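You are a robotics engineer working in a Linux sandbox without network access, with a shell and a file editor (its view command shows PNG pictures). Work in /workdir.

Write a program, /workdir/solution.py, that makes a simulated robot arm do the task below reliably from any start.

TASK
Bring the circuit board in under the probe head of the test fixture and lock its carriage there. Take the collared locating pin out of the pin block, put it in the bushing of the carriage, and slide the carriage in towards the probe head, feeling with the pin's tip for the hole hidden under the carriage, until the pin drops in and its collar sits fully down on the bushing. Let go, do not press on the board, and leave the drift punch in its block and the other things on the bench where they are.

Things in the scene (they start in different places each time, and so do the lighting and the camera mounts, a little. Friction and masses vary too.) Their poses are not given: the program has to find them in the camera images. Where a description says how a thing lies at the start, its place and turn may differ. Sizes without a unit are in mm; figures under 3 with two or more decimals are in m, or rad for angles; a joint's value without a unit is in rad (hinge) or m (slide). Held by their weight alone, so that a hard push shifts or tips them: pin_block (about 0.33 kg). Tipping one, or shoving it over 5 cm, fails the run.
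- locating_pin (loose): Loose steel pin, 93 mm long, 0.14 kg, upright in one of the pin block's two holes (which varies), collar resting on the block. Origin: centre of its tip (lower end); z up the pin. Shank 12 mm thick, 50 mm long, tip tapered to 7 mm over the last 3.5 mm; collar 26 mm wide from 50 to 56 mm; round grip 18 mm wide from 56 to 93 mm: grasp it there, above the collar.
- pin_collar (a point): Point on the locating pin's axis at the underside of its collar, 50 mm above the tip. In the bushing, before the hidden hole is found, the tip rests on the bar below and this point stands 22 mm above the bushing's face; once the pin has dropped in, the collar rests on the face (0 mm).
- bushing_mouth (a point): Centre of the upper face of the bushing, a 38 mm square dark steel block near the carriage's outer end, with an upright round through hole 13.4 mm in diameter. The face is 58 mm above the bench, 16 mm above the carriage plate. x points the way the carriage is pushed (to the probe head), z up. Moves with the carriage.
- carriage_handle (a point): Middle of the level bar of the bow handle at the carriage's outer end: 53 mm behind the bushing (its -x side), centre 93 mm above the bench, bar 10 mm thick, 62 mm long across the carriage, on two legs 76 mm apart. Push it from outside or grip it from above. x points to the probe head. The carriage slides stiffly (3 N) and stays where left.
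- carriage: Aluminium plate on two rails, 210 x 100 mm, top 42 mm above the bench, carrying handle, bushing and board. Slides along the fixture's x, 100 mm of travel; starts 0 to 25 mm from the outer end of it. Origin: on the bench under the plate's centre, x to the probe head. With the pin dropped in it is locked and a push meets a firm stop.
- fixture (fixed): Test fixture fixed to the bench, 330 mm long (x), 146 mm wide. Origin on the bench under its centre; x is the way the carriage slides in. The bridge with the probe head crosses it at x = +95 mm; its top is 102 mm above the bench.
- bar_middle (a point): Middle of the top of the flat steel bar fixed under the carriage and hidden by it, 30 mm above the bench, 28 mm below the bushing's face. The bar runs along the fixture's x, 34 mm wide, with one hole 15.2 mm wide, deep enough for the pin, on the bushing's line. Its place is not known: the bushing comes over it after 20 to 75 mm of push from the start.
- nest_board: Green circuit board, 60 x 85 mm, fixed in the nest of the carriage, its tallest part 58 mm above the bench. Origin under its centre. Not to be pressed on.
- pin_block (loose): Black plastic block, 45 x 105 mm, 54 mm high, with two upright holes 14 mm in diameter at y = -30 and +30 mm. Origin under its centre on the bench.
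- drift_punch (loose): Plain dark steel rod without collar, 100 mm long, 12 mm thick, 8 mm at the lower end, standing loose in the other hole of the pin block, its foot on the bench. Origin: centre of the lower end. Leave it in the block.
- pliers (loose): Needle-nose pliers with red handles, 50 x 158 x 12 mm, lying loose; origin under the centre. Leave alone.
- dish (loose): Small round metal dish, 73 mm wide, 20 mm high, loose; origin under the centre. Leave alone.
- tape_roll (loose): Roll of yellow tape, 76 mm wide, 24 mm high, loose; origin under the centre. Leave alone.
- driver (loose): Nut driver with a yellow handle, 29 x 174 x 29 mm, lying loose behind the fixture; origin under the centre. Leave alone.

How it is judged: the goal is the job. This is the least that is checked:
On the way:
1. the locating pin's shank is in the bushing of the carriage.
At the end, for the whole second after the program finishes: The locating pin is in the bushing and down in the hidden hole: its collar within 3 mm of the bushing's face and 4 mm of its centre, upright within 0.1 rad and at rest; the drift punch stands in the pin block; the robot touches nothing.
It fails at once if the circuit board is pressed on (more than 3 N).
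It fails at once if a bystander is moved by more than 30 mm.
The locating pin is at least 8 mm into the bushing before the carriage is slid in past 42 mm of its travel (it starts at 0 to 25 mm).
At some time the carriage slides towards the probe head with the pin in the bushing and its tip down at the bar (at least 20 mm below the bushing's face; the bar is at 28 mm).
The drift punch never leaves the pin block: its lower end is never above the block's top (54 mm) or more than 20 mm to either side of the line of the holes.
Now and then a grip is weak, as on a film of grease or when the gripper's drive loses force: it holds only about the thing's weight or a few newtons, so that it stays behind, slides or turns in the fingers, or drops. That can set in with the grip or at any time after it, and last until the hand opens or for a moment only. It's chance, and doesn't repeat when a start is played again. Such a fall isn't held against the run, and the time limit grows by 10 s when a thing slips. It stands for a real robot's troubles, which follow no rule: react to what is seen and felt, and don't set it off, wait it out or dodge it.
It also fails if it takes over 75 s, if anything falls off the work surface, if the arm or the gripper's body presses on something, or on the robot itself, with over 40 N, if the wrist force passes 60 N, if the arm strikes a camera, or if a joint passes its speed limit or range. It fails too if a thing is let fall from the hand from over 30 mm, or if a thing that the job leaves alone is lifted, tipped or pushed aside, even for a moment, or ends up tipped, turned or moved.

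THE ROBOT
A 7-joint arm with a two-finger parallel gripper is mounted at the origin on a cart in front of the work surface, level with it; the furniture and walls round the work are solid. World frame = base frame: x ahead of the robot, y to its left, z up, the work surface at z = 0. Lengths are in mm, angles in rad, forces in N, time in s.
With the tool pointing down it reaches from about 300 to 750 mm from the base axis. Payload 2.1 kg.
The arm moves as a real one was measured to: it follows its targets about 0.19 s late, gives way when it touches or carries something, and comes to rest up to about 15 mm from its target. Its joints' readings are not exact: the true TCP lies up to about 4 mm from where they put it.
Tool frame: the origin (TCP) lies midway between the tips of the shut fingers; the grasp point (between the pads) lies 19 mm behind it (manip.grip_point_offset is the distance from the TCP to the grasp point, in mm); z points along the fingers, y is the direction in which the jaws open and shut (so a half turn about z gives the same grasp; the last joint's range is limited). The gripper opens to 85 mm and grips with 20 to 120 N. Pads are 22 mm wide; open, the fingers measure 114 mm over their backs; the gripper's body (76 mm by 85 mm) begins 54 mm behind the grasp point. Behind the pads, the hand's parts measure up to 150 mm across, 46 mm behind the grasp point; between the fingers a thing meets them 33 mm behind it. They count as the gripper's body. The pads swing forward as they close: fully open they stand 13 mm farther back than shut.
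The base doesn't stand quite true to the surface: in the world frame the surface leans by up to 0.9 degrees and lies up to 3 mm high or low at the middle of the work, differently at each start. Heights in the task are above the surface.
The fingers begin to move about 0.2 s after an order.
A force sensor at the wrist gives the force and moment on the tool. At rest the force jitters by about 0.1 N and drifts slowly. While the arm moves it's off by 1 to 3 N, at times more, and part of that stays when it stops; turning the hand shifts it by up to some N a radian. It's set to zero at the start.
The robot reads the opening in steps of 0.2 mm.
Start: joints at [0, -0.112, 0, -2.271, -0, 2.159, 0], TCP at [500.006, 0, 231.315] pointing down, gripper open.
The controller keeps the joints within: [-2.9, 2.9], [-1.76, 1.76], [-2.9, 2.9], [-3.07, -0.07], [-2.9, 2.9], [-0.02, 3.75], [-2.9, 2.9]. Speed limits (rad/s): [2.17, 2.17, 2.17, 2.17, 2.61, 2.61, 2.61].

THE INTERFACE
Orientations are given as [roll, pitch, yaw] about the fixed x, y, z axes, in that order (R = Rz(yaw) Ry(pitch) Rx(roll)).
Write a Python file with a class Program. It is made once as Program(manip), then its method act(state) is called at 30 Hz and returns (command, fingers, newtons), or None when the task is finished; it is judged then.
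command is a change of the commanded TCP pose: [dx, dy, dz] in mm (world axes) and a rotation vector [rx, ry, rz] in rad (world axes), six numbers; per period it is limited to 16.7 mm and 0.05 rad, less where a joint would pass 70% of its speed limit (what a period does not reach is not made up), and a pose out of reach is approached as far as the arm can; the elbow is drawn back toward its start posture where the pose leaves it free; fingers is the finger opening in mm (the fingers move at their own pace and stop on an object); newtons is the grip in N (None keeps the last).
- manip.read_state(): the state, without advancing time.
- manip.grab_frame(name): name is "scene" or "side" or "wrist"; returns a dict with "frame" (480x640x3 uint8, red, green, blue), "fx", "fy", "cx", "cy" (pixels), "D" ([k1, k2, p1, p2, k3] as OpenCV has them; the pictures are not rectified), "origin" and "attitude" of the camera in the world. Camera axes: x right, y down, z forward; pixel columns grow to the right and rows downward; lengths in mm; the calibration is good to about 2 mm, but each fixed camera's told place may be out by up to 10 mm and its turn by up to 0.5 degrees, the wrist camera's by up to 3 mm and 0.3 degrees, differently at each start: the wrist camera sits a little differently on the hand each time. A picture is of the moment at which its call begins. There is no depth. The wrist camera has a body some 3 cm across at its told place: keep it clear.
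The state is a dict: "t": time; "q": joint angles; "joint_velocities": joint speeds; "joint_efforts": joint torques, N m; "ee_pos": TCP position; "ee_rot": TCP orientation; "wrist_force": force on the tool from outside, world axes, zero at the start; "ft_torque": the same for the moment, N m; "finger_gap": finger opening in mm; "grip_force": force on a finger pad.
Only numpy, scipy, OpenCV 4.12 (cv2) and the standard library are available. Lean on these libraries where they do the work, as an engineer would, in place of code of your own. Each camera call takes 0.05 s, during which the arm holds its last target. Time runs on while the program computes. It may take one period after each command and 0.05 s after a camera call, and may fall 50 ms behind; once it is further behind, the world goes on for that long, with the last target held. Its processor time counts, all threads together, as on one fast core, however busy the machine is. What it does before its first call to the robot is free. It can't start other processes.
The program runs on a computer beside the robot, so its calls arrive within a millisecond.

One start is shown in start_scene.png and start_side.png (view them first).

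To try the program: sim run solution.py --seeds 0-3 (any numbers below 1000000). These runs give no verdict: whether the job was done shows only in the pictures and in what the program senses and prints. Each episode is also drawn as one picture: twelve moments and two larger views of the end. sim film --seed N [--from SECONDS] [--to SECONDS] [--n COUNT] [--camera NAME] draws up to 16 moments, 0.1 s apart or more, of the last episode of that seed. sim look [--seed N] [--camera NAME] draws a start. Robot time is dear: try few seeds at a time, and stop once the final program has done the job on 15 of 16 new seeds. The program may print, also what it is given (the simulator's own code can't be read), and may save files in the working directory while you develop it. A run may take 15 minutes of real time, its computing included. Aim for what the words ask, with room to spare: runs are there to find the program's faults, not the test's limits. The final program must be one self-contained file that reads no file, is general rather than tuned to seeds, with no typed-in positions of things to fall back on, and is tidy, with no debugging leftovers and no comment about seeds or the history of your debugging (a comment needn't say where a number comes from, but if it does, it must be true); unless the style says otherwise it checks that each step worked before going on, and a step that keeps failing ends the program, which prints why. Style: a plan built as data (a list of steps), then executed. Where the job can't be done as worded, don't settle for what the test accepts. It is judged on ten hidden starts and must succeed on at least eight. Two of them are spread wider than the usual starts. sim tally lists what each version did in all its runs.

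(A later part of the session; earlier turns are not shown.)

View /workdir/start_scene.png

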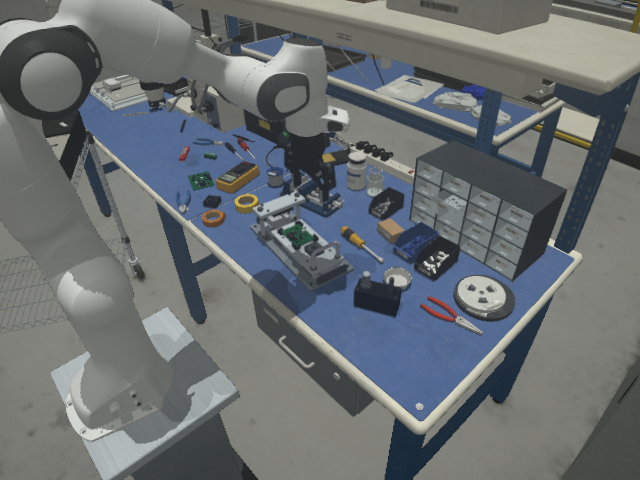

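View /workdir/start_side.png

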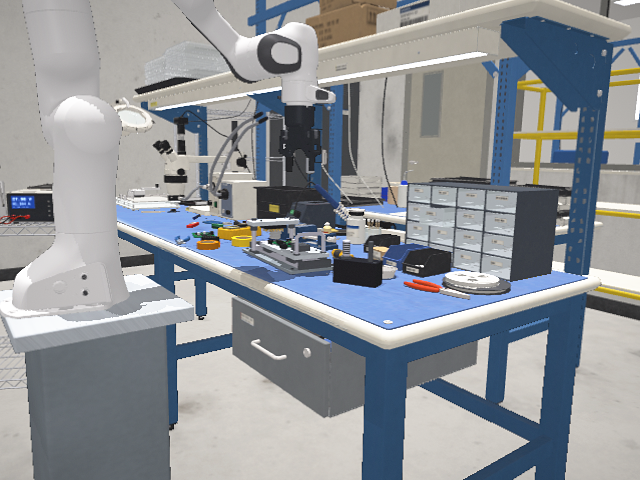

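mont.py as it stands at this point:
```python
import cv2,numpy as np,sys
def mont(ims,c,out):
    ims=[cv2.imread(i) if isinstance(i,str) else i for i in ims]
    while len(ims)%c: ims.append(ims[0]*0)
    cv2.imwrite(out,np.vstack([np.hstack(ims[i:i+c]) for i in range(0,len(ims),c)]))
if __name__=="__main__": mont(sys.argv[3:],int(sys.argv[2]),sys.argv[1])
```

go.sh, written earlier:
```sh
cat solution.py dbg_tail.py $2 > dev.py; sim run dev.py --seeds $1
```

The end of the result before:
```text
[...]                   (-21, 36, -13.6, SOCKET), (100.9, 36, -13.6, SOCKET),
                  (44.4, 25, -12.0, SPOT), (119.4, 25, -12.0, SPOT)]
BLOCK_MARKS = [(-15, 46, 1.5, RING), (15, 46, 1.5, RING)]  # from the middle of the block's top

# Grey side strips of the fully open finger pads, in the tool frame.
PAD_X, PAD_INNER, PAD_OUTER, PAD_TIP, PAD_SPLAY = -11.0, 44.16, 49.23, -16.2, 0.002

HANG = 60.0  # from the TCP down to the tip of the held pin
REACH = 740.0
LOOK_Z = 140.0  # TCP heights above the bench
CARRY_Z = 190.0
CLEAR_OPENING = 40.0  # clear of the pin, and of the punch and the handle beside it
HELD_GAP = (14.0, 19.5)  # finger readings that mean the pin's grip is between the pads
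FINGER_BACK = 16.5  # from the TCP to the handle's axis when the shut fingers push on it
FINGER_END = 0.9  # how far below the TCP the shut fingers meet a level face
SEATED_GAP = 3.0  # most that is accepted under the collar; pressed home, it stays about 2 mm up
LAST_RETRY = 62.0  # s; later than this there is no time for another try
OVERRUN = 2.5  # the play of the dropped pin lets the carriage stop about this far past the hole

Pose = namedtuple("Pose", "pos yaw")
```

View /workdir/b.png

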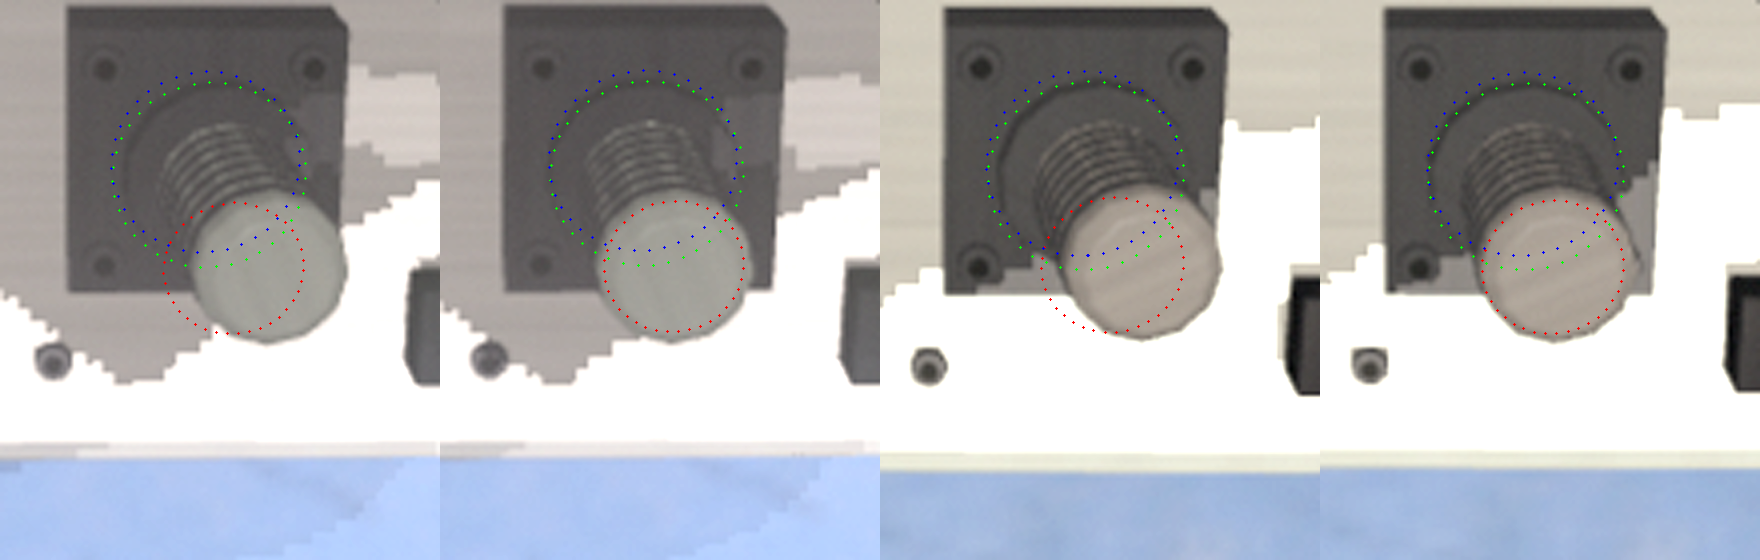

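```bash
cd /workdir; sim run solution.py --seeds 1000-1007
```

```text
seed 1000: ran (45.68 s, 0.21 s of it while the program computed)
  peaks (forces smoothed over 0.04 s; joint_speed as a share of its limit): {'wrist_N': 12.53, 'joint_speed': 0.32}
  printed:
    19.2 s: the pin is 26.8 mm into the bushing
    29.3 s: firm stop after 40.6 mm
    42.9 s: the pin is home, its collar 1.9 mm above the bushing
    44.4 s: done, the carriage is locked.
seed 1001: ran (53.84 s, 0.23 s of it while the program computed)
  peaks (forces smoothed over 0.04 s; joint_speed as a share of its limit): {'wrist_N': 13.0, 'joint_speed': 0.23}
  printed:
    10.0 s: 'lift pin' failed: the grip on the pin gave way, so it was set back
    26.7 s: the pin is 27.9 mm into the bushing
    37.5 s: firm stop after 51.1 mm
    51.0 s: the pin is home, its collar 1.9 mm above the bushing
    52.5 s: done, the carriage is locked.
seed 1002: ran (46.12 s, 0.18 s of it while the program computed)
  peaks (forces smoothed over 0.04 s; joint_speed as a share of its limit): {'wrist_N': 13.17, 'joint_speed': 0.32}
  printed:
    18.4 s: the pin is 27.2 mm into the bushing
    29.7 s: firm stop after 56.1 mm
    43.4 s: the pin is home, its collar 2.2 mm above the bushing
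    44.8 s: done, the carriage is locked.
seed 1003: ran (44.52 s, 0.25 s of it while the program computed)
  peaks (forces smoothed over 0.04 s; joint_speed as a share of its limit): {'wrist_N': 12.13, 'joint_speed': 0.23}
  printed:
    17.7 s: the pin is 26.8 mm into the bushing
    28.3 s: firm stop after 49.9 mm
    41.8 s: the pin is home, its collar 1.8 mm above the bushing
    43.2 s: done, the carriage is locked.
seed 1004: ran (46.2 s, 0.17 s of it while the program computed)
  peaks (forces smoothed over 0.04 s; joint_speed as a share of its limit): {'wrist_N': 12.48, 'joint_speed': 0.2}
  printed:
    18.7 s: the pin is 27.5 mm into the bushing
    29.8 s: firm stop after 57.0 mm
    43.4 s: the pin is home, its collar 2.0 mm above the bushing
    44.9 s: done, the carriage is locked.
seed 1005: ran (45.45 s, 0.22 s of it while the program computed)
  peaks (forces smoothed over 0.04 s; joint_speed as a share of its limit): {'wrist_N': 12.28, 'joint_speed': 0.19}
  printed:
    18.3 s: the pin is 27.0 mm into the bushing
    29.0 s: firm stop after 55.8 mm
    42.6 s: the pin is home, its collar 1.9 mm above the bushing
    44.1 s: done, the carriage is locked.
seed 1006: ran (45.59 s, 0.23 s of it while the program computed)
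  peaks (forces smoothed over 0.04 s; joint_speed as a share of its limit): {'wrist_N': 13.07, 'joint_speed': 0.24}
  printed:
    18.9 s: the pin is 27.0 mm into the bushing
    29.0 s: firm stop after 37.3 mm
    42.8 s: the pin is home, its collar 1.6 mm above the bushing
    44.3 s: done, the carriage is locked.
seed 1007: ran (44.88 s, 0.21 s of it while the program computed)
  peaks (forces smoothed over 0.04 s; joint_speed as a share of its limit): {'wrist_N': 12.25, 'joint_speed': 0.21}
  printed:
    17.1 s: the pin is 25.5 mm into the bushing
    28.2 s: firm stop after 59.7 mm
    42.1 s: the pin is home, its collar 1.1 mm above the bushing
    43.6 s: done, the carriage is locked.
seed 1000 drawn, picture: /workdir/pics/film_50_1000.png
seed 1001 drawn, picture: /workdir/pics/film_50_1001.png
seed 1002 drawn, picture: /workdir/pics/film_50_1002.png
seed 1003 drawn, picture: /workdir/pics/film_50_1003.png
seed 1004 drawn, picture: /workdir/pics/film_50_1004.png
seed 1005 drawn, picture: /workdir/pics/film_50_1005.png
seed 1006 drawn, picture: /workdir/pics/film_50_1006.png
seed 1007 drawn, picture: /workdir/pics/film_50_1007.png
8 run
```

```bash
cd /workdir; sim run solution.py --seeds 1008-1015 | grep -v drawn; python3 - <<'E'
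import glob
from mont import *
mont([cv2.resize(cv2.imread(glob.glob(f'pics/film_*_{s}.png')[-1])[675:,:600],None,fx=.8,fy=.8,interpolation=cv2.INTER_AREA) for s in range(1000,1016)],4,'a.png')
ims=[]
for s in range(1000,1016):
    im=cv2.imread(glob.glob(f'pics/film_*_{s}.png')[-1]);ims+=[cv2.resize(x,None,fx=1.8,fy=1.8,interpolation=cv2.INTER_CUBIC) for x in (im[70:200,95:275],im[520:650,995:1175])]
mont([cv2.convertScaleAbs(i,alpha=1.4) for i in ims],6,'b.png')
E
sim tally
```

View /workdir/a.png

View /workdir/b.png

```text
seed 1008: ran (45.82 s, 0.22 s of it while the program computed)
  peaks (forces smoothed over 0.04 s; joint_speed as a share of its limit): {'wrist_N': 12.92, 'joint_speed': 0.24}
  printed:
    19.0 s: the pin is 26.3 mm into the bushing
    29.4 s: firm stop after 48.2 mm
    43.0 s: the pin is home, its collar 1.9 mm above the bushing
    44.5 s: done, the carriage is locked.
seed 1009: ran (45.08 s, 0.24 s of it while the program computed)
  peaks (forces smoothed over 0.04 s; joint_speed as a share of its limit): {'wrist_N': 12.53, 'joint_speed': 0.2}
  printed:
    18.3 s: the pin is 27.3 mm into the bushing
    28.6 s: firm stop after 45.0 mm
    42.3 s: the pin is home, its collar 1.9 mm above the bushing
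    43.8 s: done, the carriage is locked.
seed 1010: ran (45.93 s, 0.23 s of it while the program computed)
  peaks (forces smoothed over 0.04 s; joint_speed as a share of its limit): {'wrist_N': 12.37, 'joint_speed': 0.2}
  printed:
    18.4 s: the pin is 26.6 mm into the bushing
    29.2 s: firm stop after 48.7 mm
    43.2 s: the pin is home, its collar 2.1 mm above the bushing
    44.6 s: done, the carriage is locked.
seed 1011: ran (46.42 s, 0.22 s of it while the program computed)
  peaks (forces smoothed over 0.04 s; joint_speed as a share of its limit): {'wrist_N': 12.58, 'joint_speed': 0.21}
  printed:
    19.0 s: the pin is 26.5 mm into the bushing
    30.0 s: firm stop after 56.5 mm
    43.6 s: the pin is home, its collar 2.1 mm above the bushing
    45.1 s: done, the carriage is locked.
seed 1012: ran (46.43 s, 0.23 s of it while the program computed)
  peaks (forces smoothed over 0.04 s; joint_speed as a share of its limit): {'wrist_N': 12.78, 'joint_speed': 0.2}
  printed:
    18.7 s: the pin is 26.4 mm into the bushing
    29.9 s: firm stop after 55.5 mm
    43.7 s: the pin is home, its collar 2.2 mm above the bushing
    45.1 s: done, the carriage is locked.
seed 1013: ran (46.26 s, 0.19 s of it while the program computed)
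  peaks (forces smoothed over 0.04 s; joint_speed as a share of its limit): {'wrist_N': 12.55, 'joint_speed': 0.21}
  printed:
    19.5 s: the pin is 27.9 mm into the bushing
    29.9 s: firm stop after 36.8 mm
    43.5 s: the pin is home, its collar 1.7 mm above the bushing
    45.0 s: done, the carriage is locked.
seed 1014: ran (56.87 s, 0.18 s of it while the program computed)
  peaks (forces smoothed over 0.04 s; joint_speed as a share of its limit): {'wrist_N': 12.38, 'joint_speed': 0.28}
  printed:
    10.8 s: 'lift pin' failed: the grip on the pin gave way, so it was set back
    29.1 s: the pin is 26.1 mm into the bushing
    39.5 s: firm stop after 41.9 mm
    54.1 s: the pin is home, its collar -0.5 mm above the bushing
    55.6 s: done, the carriage is locked.
seed 1015: ran (53.39 s, 0.24 s of it while the program computed)
  peaks (forces smoothed over 0.04 s; joint_speed as a share of its limit): {'wrist_N': 12.45, 'joint_speed': 0.23}
  printed:
    9.0 s: 'grasp pin' failed: the fingers stopped at 10.4 mm, not on the pin's grip
    26.2 s: the pin is 27.4 mm into the bushing
    36.9 s: firm stop after 51.1 mm
    50.6 s: the pin is home, its collar 2.2 mm above the bushing
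    52.1 s: done, the carriage is locked.
8 run
versions 1-1: 1 runs
version 2, ex2.py: 16 runs, on seeds 0-15; peak wrist force 0 N, highest fall 0 mm, largest shift of a thing to be left alone 0 mm
version 3, ex3.py: 2 runs, on seeds 10-11; peak wrist force 2 N, highest fall 0 mm, largest shift of a thing to be left alone 0 mm
version 4, dev.py: 7 runs, on seeds 0-6; peak wrist force 14 N, highest fall 8 mm, largest shift of a thing to be left alone 0 mm
version 5, dev.py: 1 runs, on seeds 7; peak wrist force 12 N, highest fall 8 mm, largest shift of a thing to be left alone 0 mm
version 6, dev.py: 8 runs, on seeds 8-15; peak wrist force 13 N, highest fall 8 mm, largest shift of a thing to be left alone 0 mm
version 7, dev.py: 1 runs, on seeds 10; peak wrist force 17 N, highest fall 8 mm, largest shift of a thing to be left alone 0 mm
version 8, dev.py: 2 runs, on seeds 8-9; peak wrist force 13 N, highest fall 8 mm, largest shift of a thing to be left alone 0 mm
version 9, dev.py: 1 runs, on seeds 3; peak wrist force 13 N, highest fall 8 mm, largest shift of a thing to be left alone 0 mm
version 10, dev.py: 1 runs, on seeds 11; peak wrist force 22 N, highest fall 6 mm, largest shift of a thing to be left alone 0 mm
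version 11, dev.py: 1 runs, on seeds 16; peak wrist force 13 N, highest fall 8 mm, largest shift of a thing to be left alone 0 mm
version 12, dev.py: 1 runs, on seeds 17; peak wrist force 13 N, highest fall 17 mm, largest shift of a thing to be left alone 0 mm
version 13, solution.py as it stands: 16 runs, on seeds 1000-1015; peak wrist force 13 N, highest fall 8 mm, largest shift of a thing to be left alone 0 mm
```

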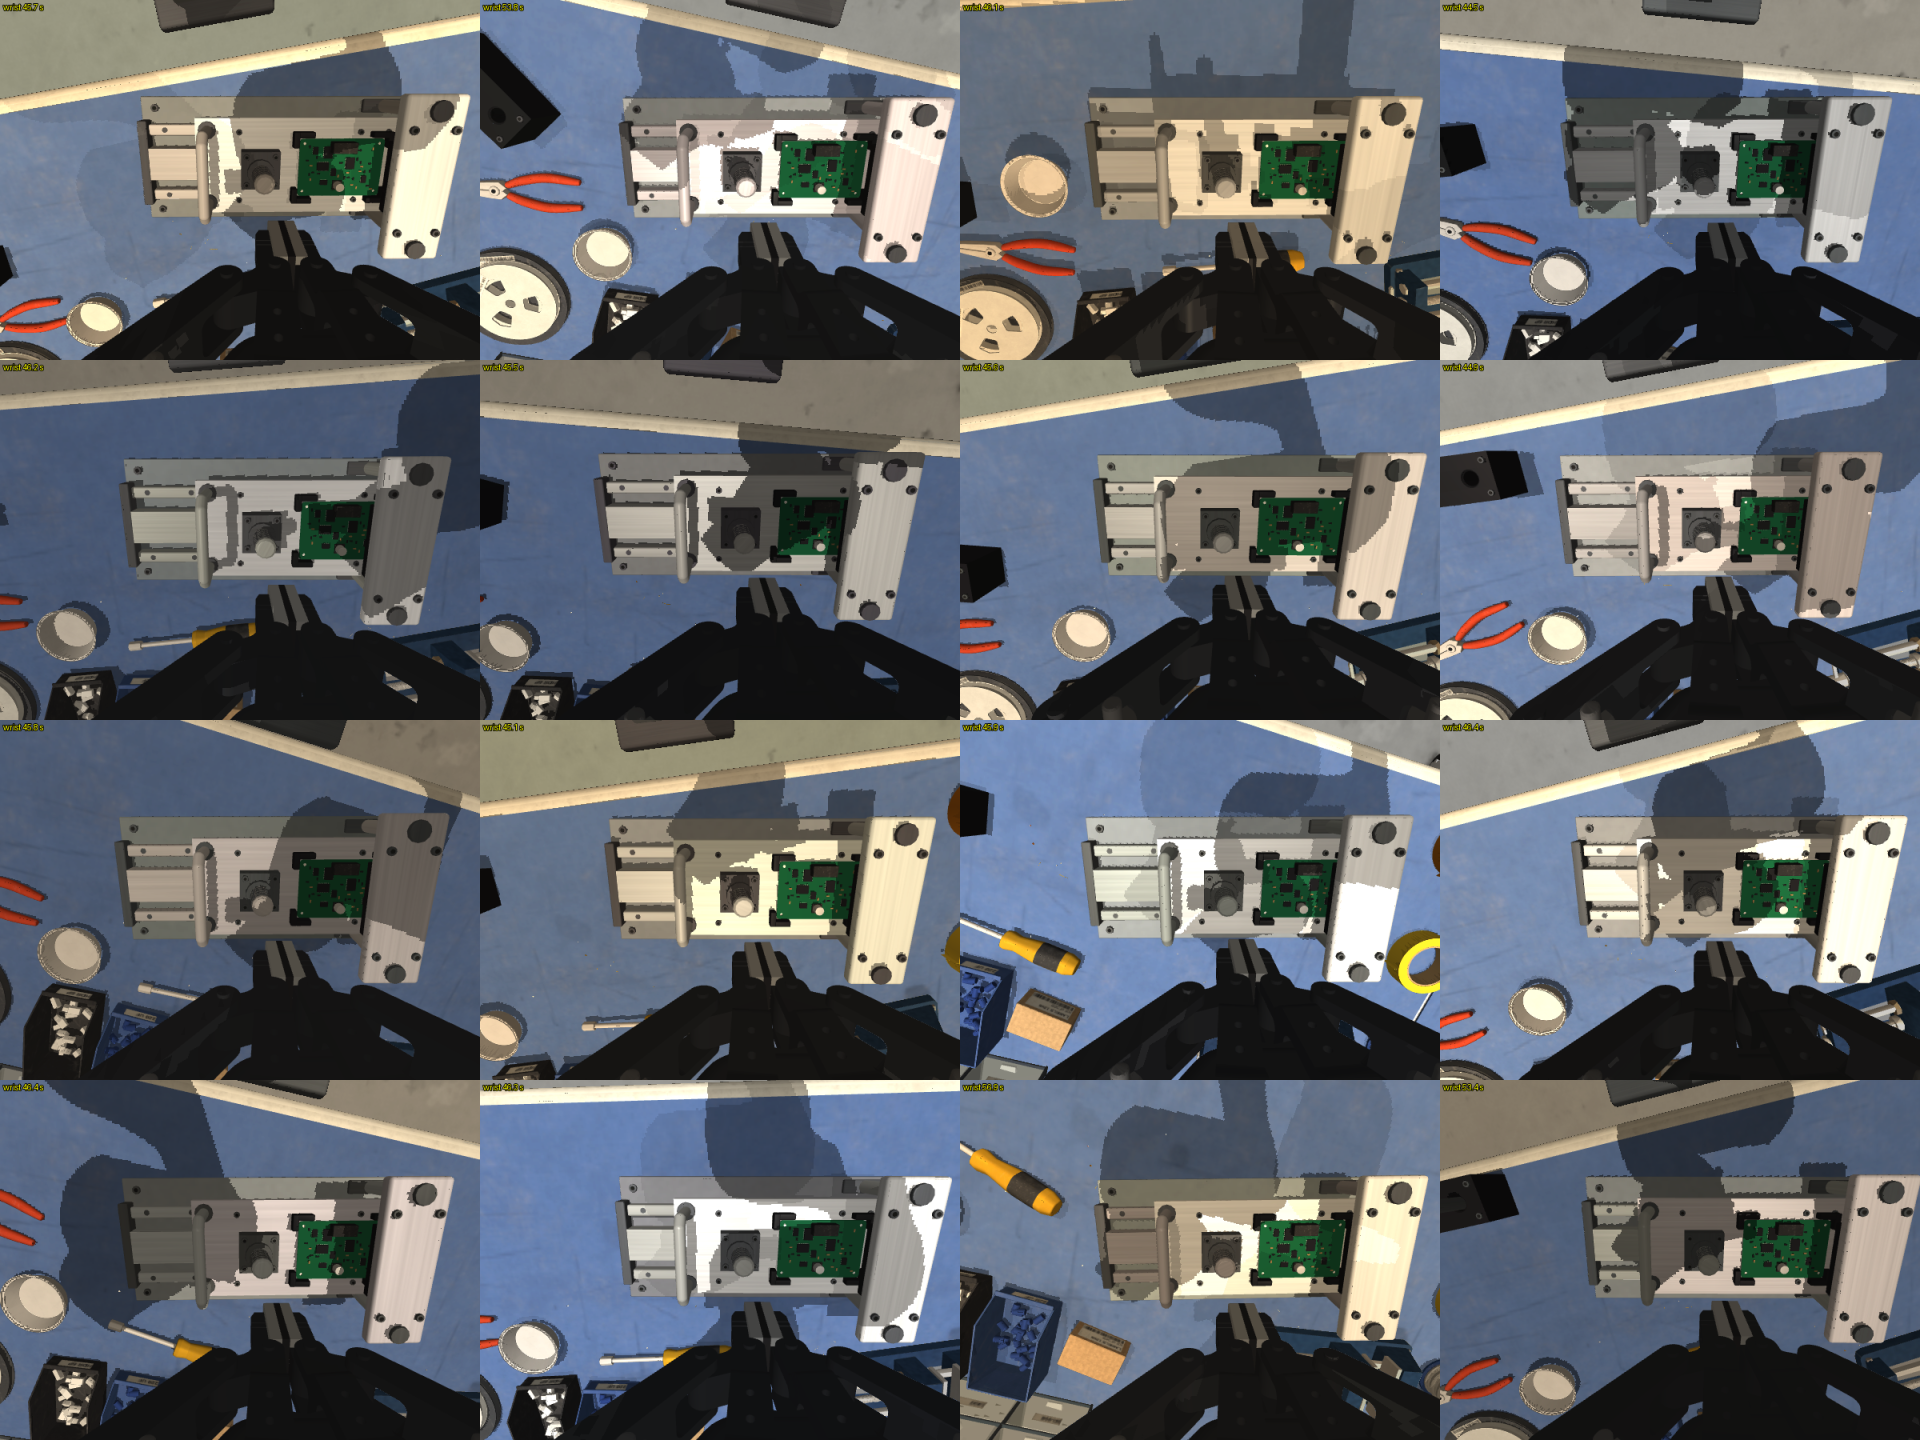

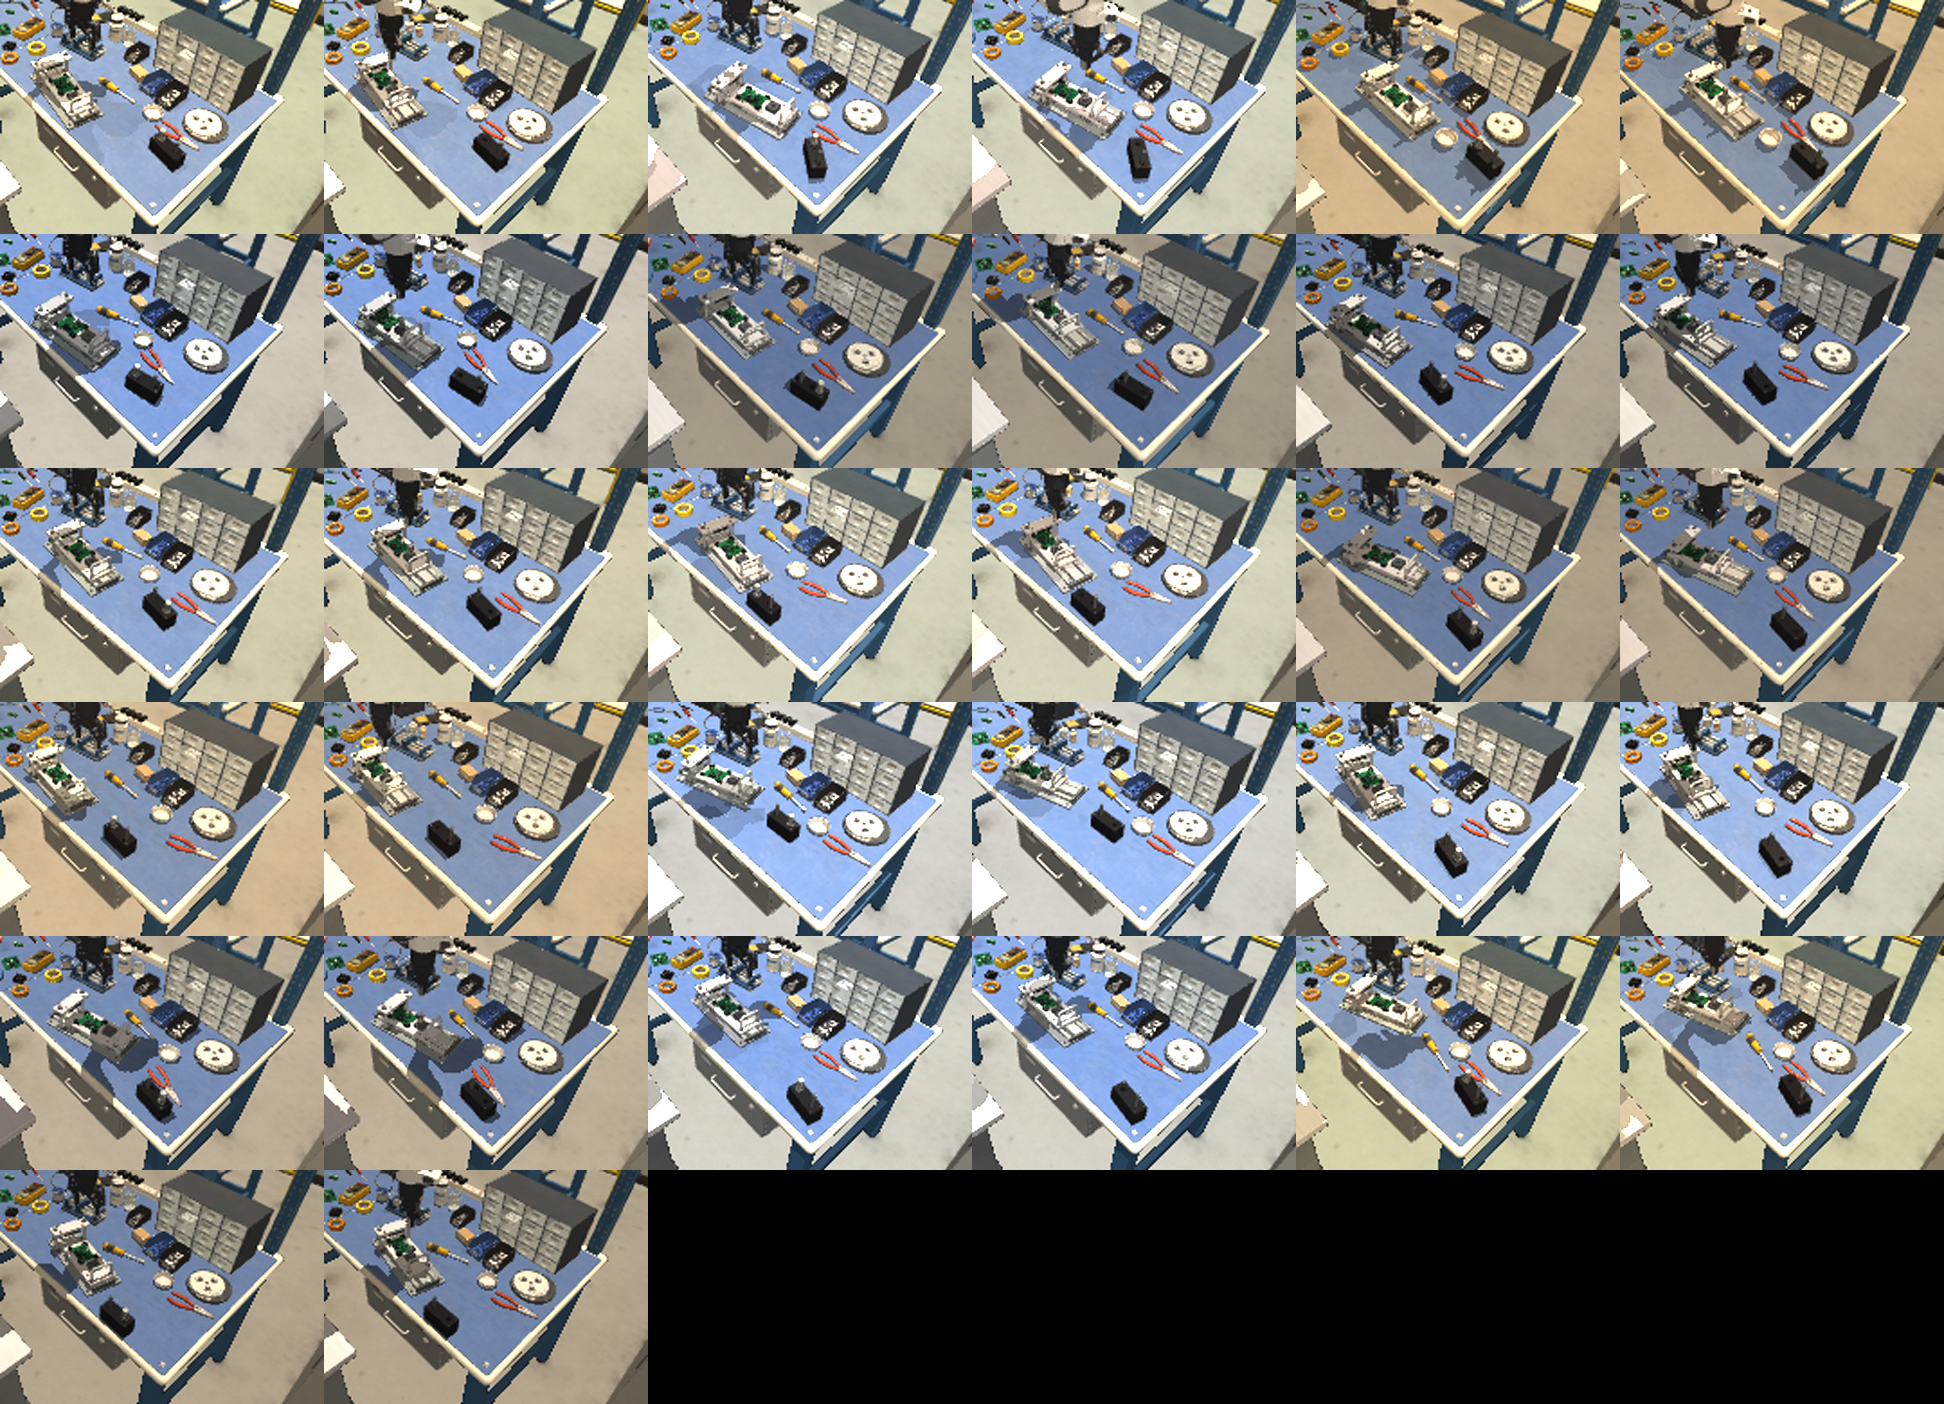

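```bash
cd /workdir; sim film --seed 1015 --from 3 --to 11 --n 8 --camera wrist | tee f.txt; cp $(grep -o '/workdir.*png' f.txt) c.png; cat > hookC.py <<'E'
_Q=Program
class Program(_Q):
    def check_pin_in(s): print('on bar (22 expected)',(yield from s.touch_pin()),s.bushing.pos)
    def withdraw(s): print(s.bushing.pos);yield from s.measure_bushing();print(s.bushing.pos)
E
sh go.sh 1014-1015 hookC.py
```

View /workdir/c.png

```text
picture: /workdir/pics/part_0_1015.png
seed 1014: ran (67.41 s, 0.23 s of it while the program computed)
  peaks (forces smoothed over 0.04 s; joint_speed as a share of its limit): {'wrist_N': 12.53, 'joint_speed': 0.28}
  printed:
    11.0 s: 'lift pin' failed: the grip on the pin gave way, so it was set back
    19.7 s: 'lift pin' failed: the grip on the pin gave way, so it was set back
    37.6 s: the pin is 26.2 mm into the bushing
    on bar (22 expected) 19.741799483940767 [600.59  32.48  58.66]
    50.7 s: firm stop after 41.9 mm
    65.3 s: the pin is home, its collar -0.5 mm above the bushing
    [589.78  70.66  58.52]
    [589.68  71.48  58.52]
    66.1 s: done, the carriage is locked.
    f6:1.00 f6:0.33 f6:1.00 f2:1.00 c1.00 c2.33 f2:0.75 c2.32 c2.41 f2:1.00 c0.99 c2.31 f2:0.75 c2.32 c2.42 f2:1.00 c0.98 c2.27 f2:0.75 c2.28 c2.38 h(0.0 59.5 0.00 0.85) h(0.0 59.5 0.00 0.78) h(0.0 59.5 0.00 0.80) h(0.0 59.5 0.00 0.81) f6:0.92 h(0.0 59.5 0.00 0.76) f6:0.92 f6:0.92 f6:0.92
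    WEAK 10.6 56.8 30
    KEY 81279 [-1.74 -0.8  -0.76] [-1.27  0.86 10.93] survey@0.0 find_carriage@0.1 measure_bushing@0.2 find_block@1.8 find_pin@4.8 grasp_pin@5.9 lift_pin@10.5 find_pin@11.0 grasp_pin@14.8 lift_pin@19.3 find_pin@19.7 grasp_pin@23.5 lift_pin@28.0 carry_pin@30.8 insert_pin@32.9 let_go@37.6 check_pin_is_in@39.0 slide_carriage@41.9 seat_pin@50.7 let_go_again@59.8 check_pin_is_down@61.3 withdraw@65.3
seed 1015: ran (55.62 s, 0.22 s of it while the program computed)
  peaks (forces smoothed over 0.04 s; joint_speed as a share of its limit): {'wrist_N': 12.41, 'joint_speed': 0.23}
  printed:
    9.0 s: 'grasp pin' failed: the fingers stopped at 10.4 mm, not on the pin's grip
    26.4 s: the pin is 27.4 mm into the bushing
    on bar (22 expected) 22.10646605377339 [481.27 -61.02  57.72]
    39.8 s: firm stop after 51.1 mm
    53.5 s: the pin is home, its collar 2.3 mm above the bushing
    [492.65 -13.2   57.96]
    [492.39 -13.55  58.42]
    54.3 s: done, the carriage is locked.
    f6:1.00 f6:0.33 f6:1.00 f2:1.00 c1.32 c1.51 f2:0.75 c1.49 c0.96 f2:1.00 c1.26 c0.98 f2:0.75 c1.27 c1.48 h(-0.0 60.0 0.01 0.79) h(-0.0 60.0 0.01 0.78) h(0.7 60.0 0.02 0.69) h(0.4 61.0 0.01 0.76) f6:0.92 h(-0.8 60.0 0.00 0.63) f6:0.92 f6:0.92 f6:0.92
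    KEY 82561 [-4.08 -0.23  1.64] [-4.35  0.44 -3.27] survey@0.0 find_carriage@0.1 measure_bushing@0.2 find_block@1.6 find_pin@3.6 grasp_pin@4.8 find_pin@9.0 grasp_pin@12.9 lift_pin@17.6 carry_pin@20.3 insert_pin@21.8 let_go@26.4 check_pin_is_in@27.8 slide_carriage@30.4 seat_pin@39.8 let_go_again@48.2 check_pin_is_down@49.7 withdraw@53.5
seed 1014 drawn, picture: /workdir/pics/film_60_1014.png
seed 1015 drawn, picture: /workdir/pics/film_60_1015.png
2 run
```

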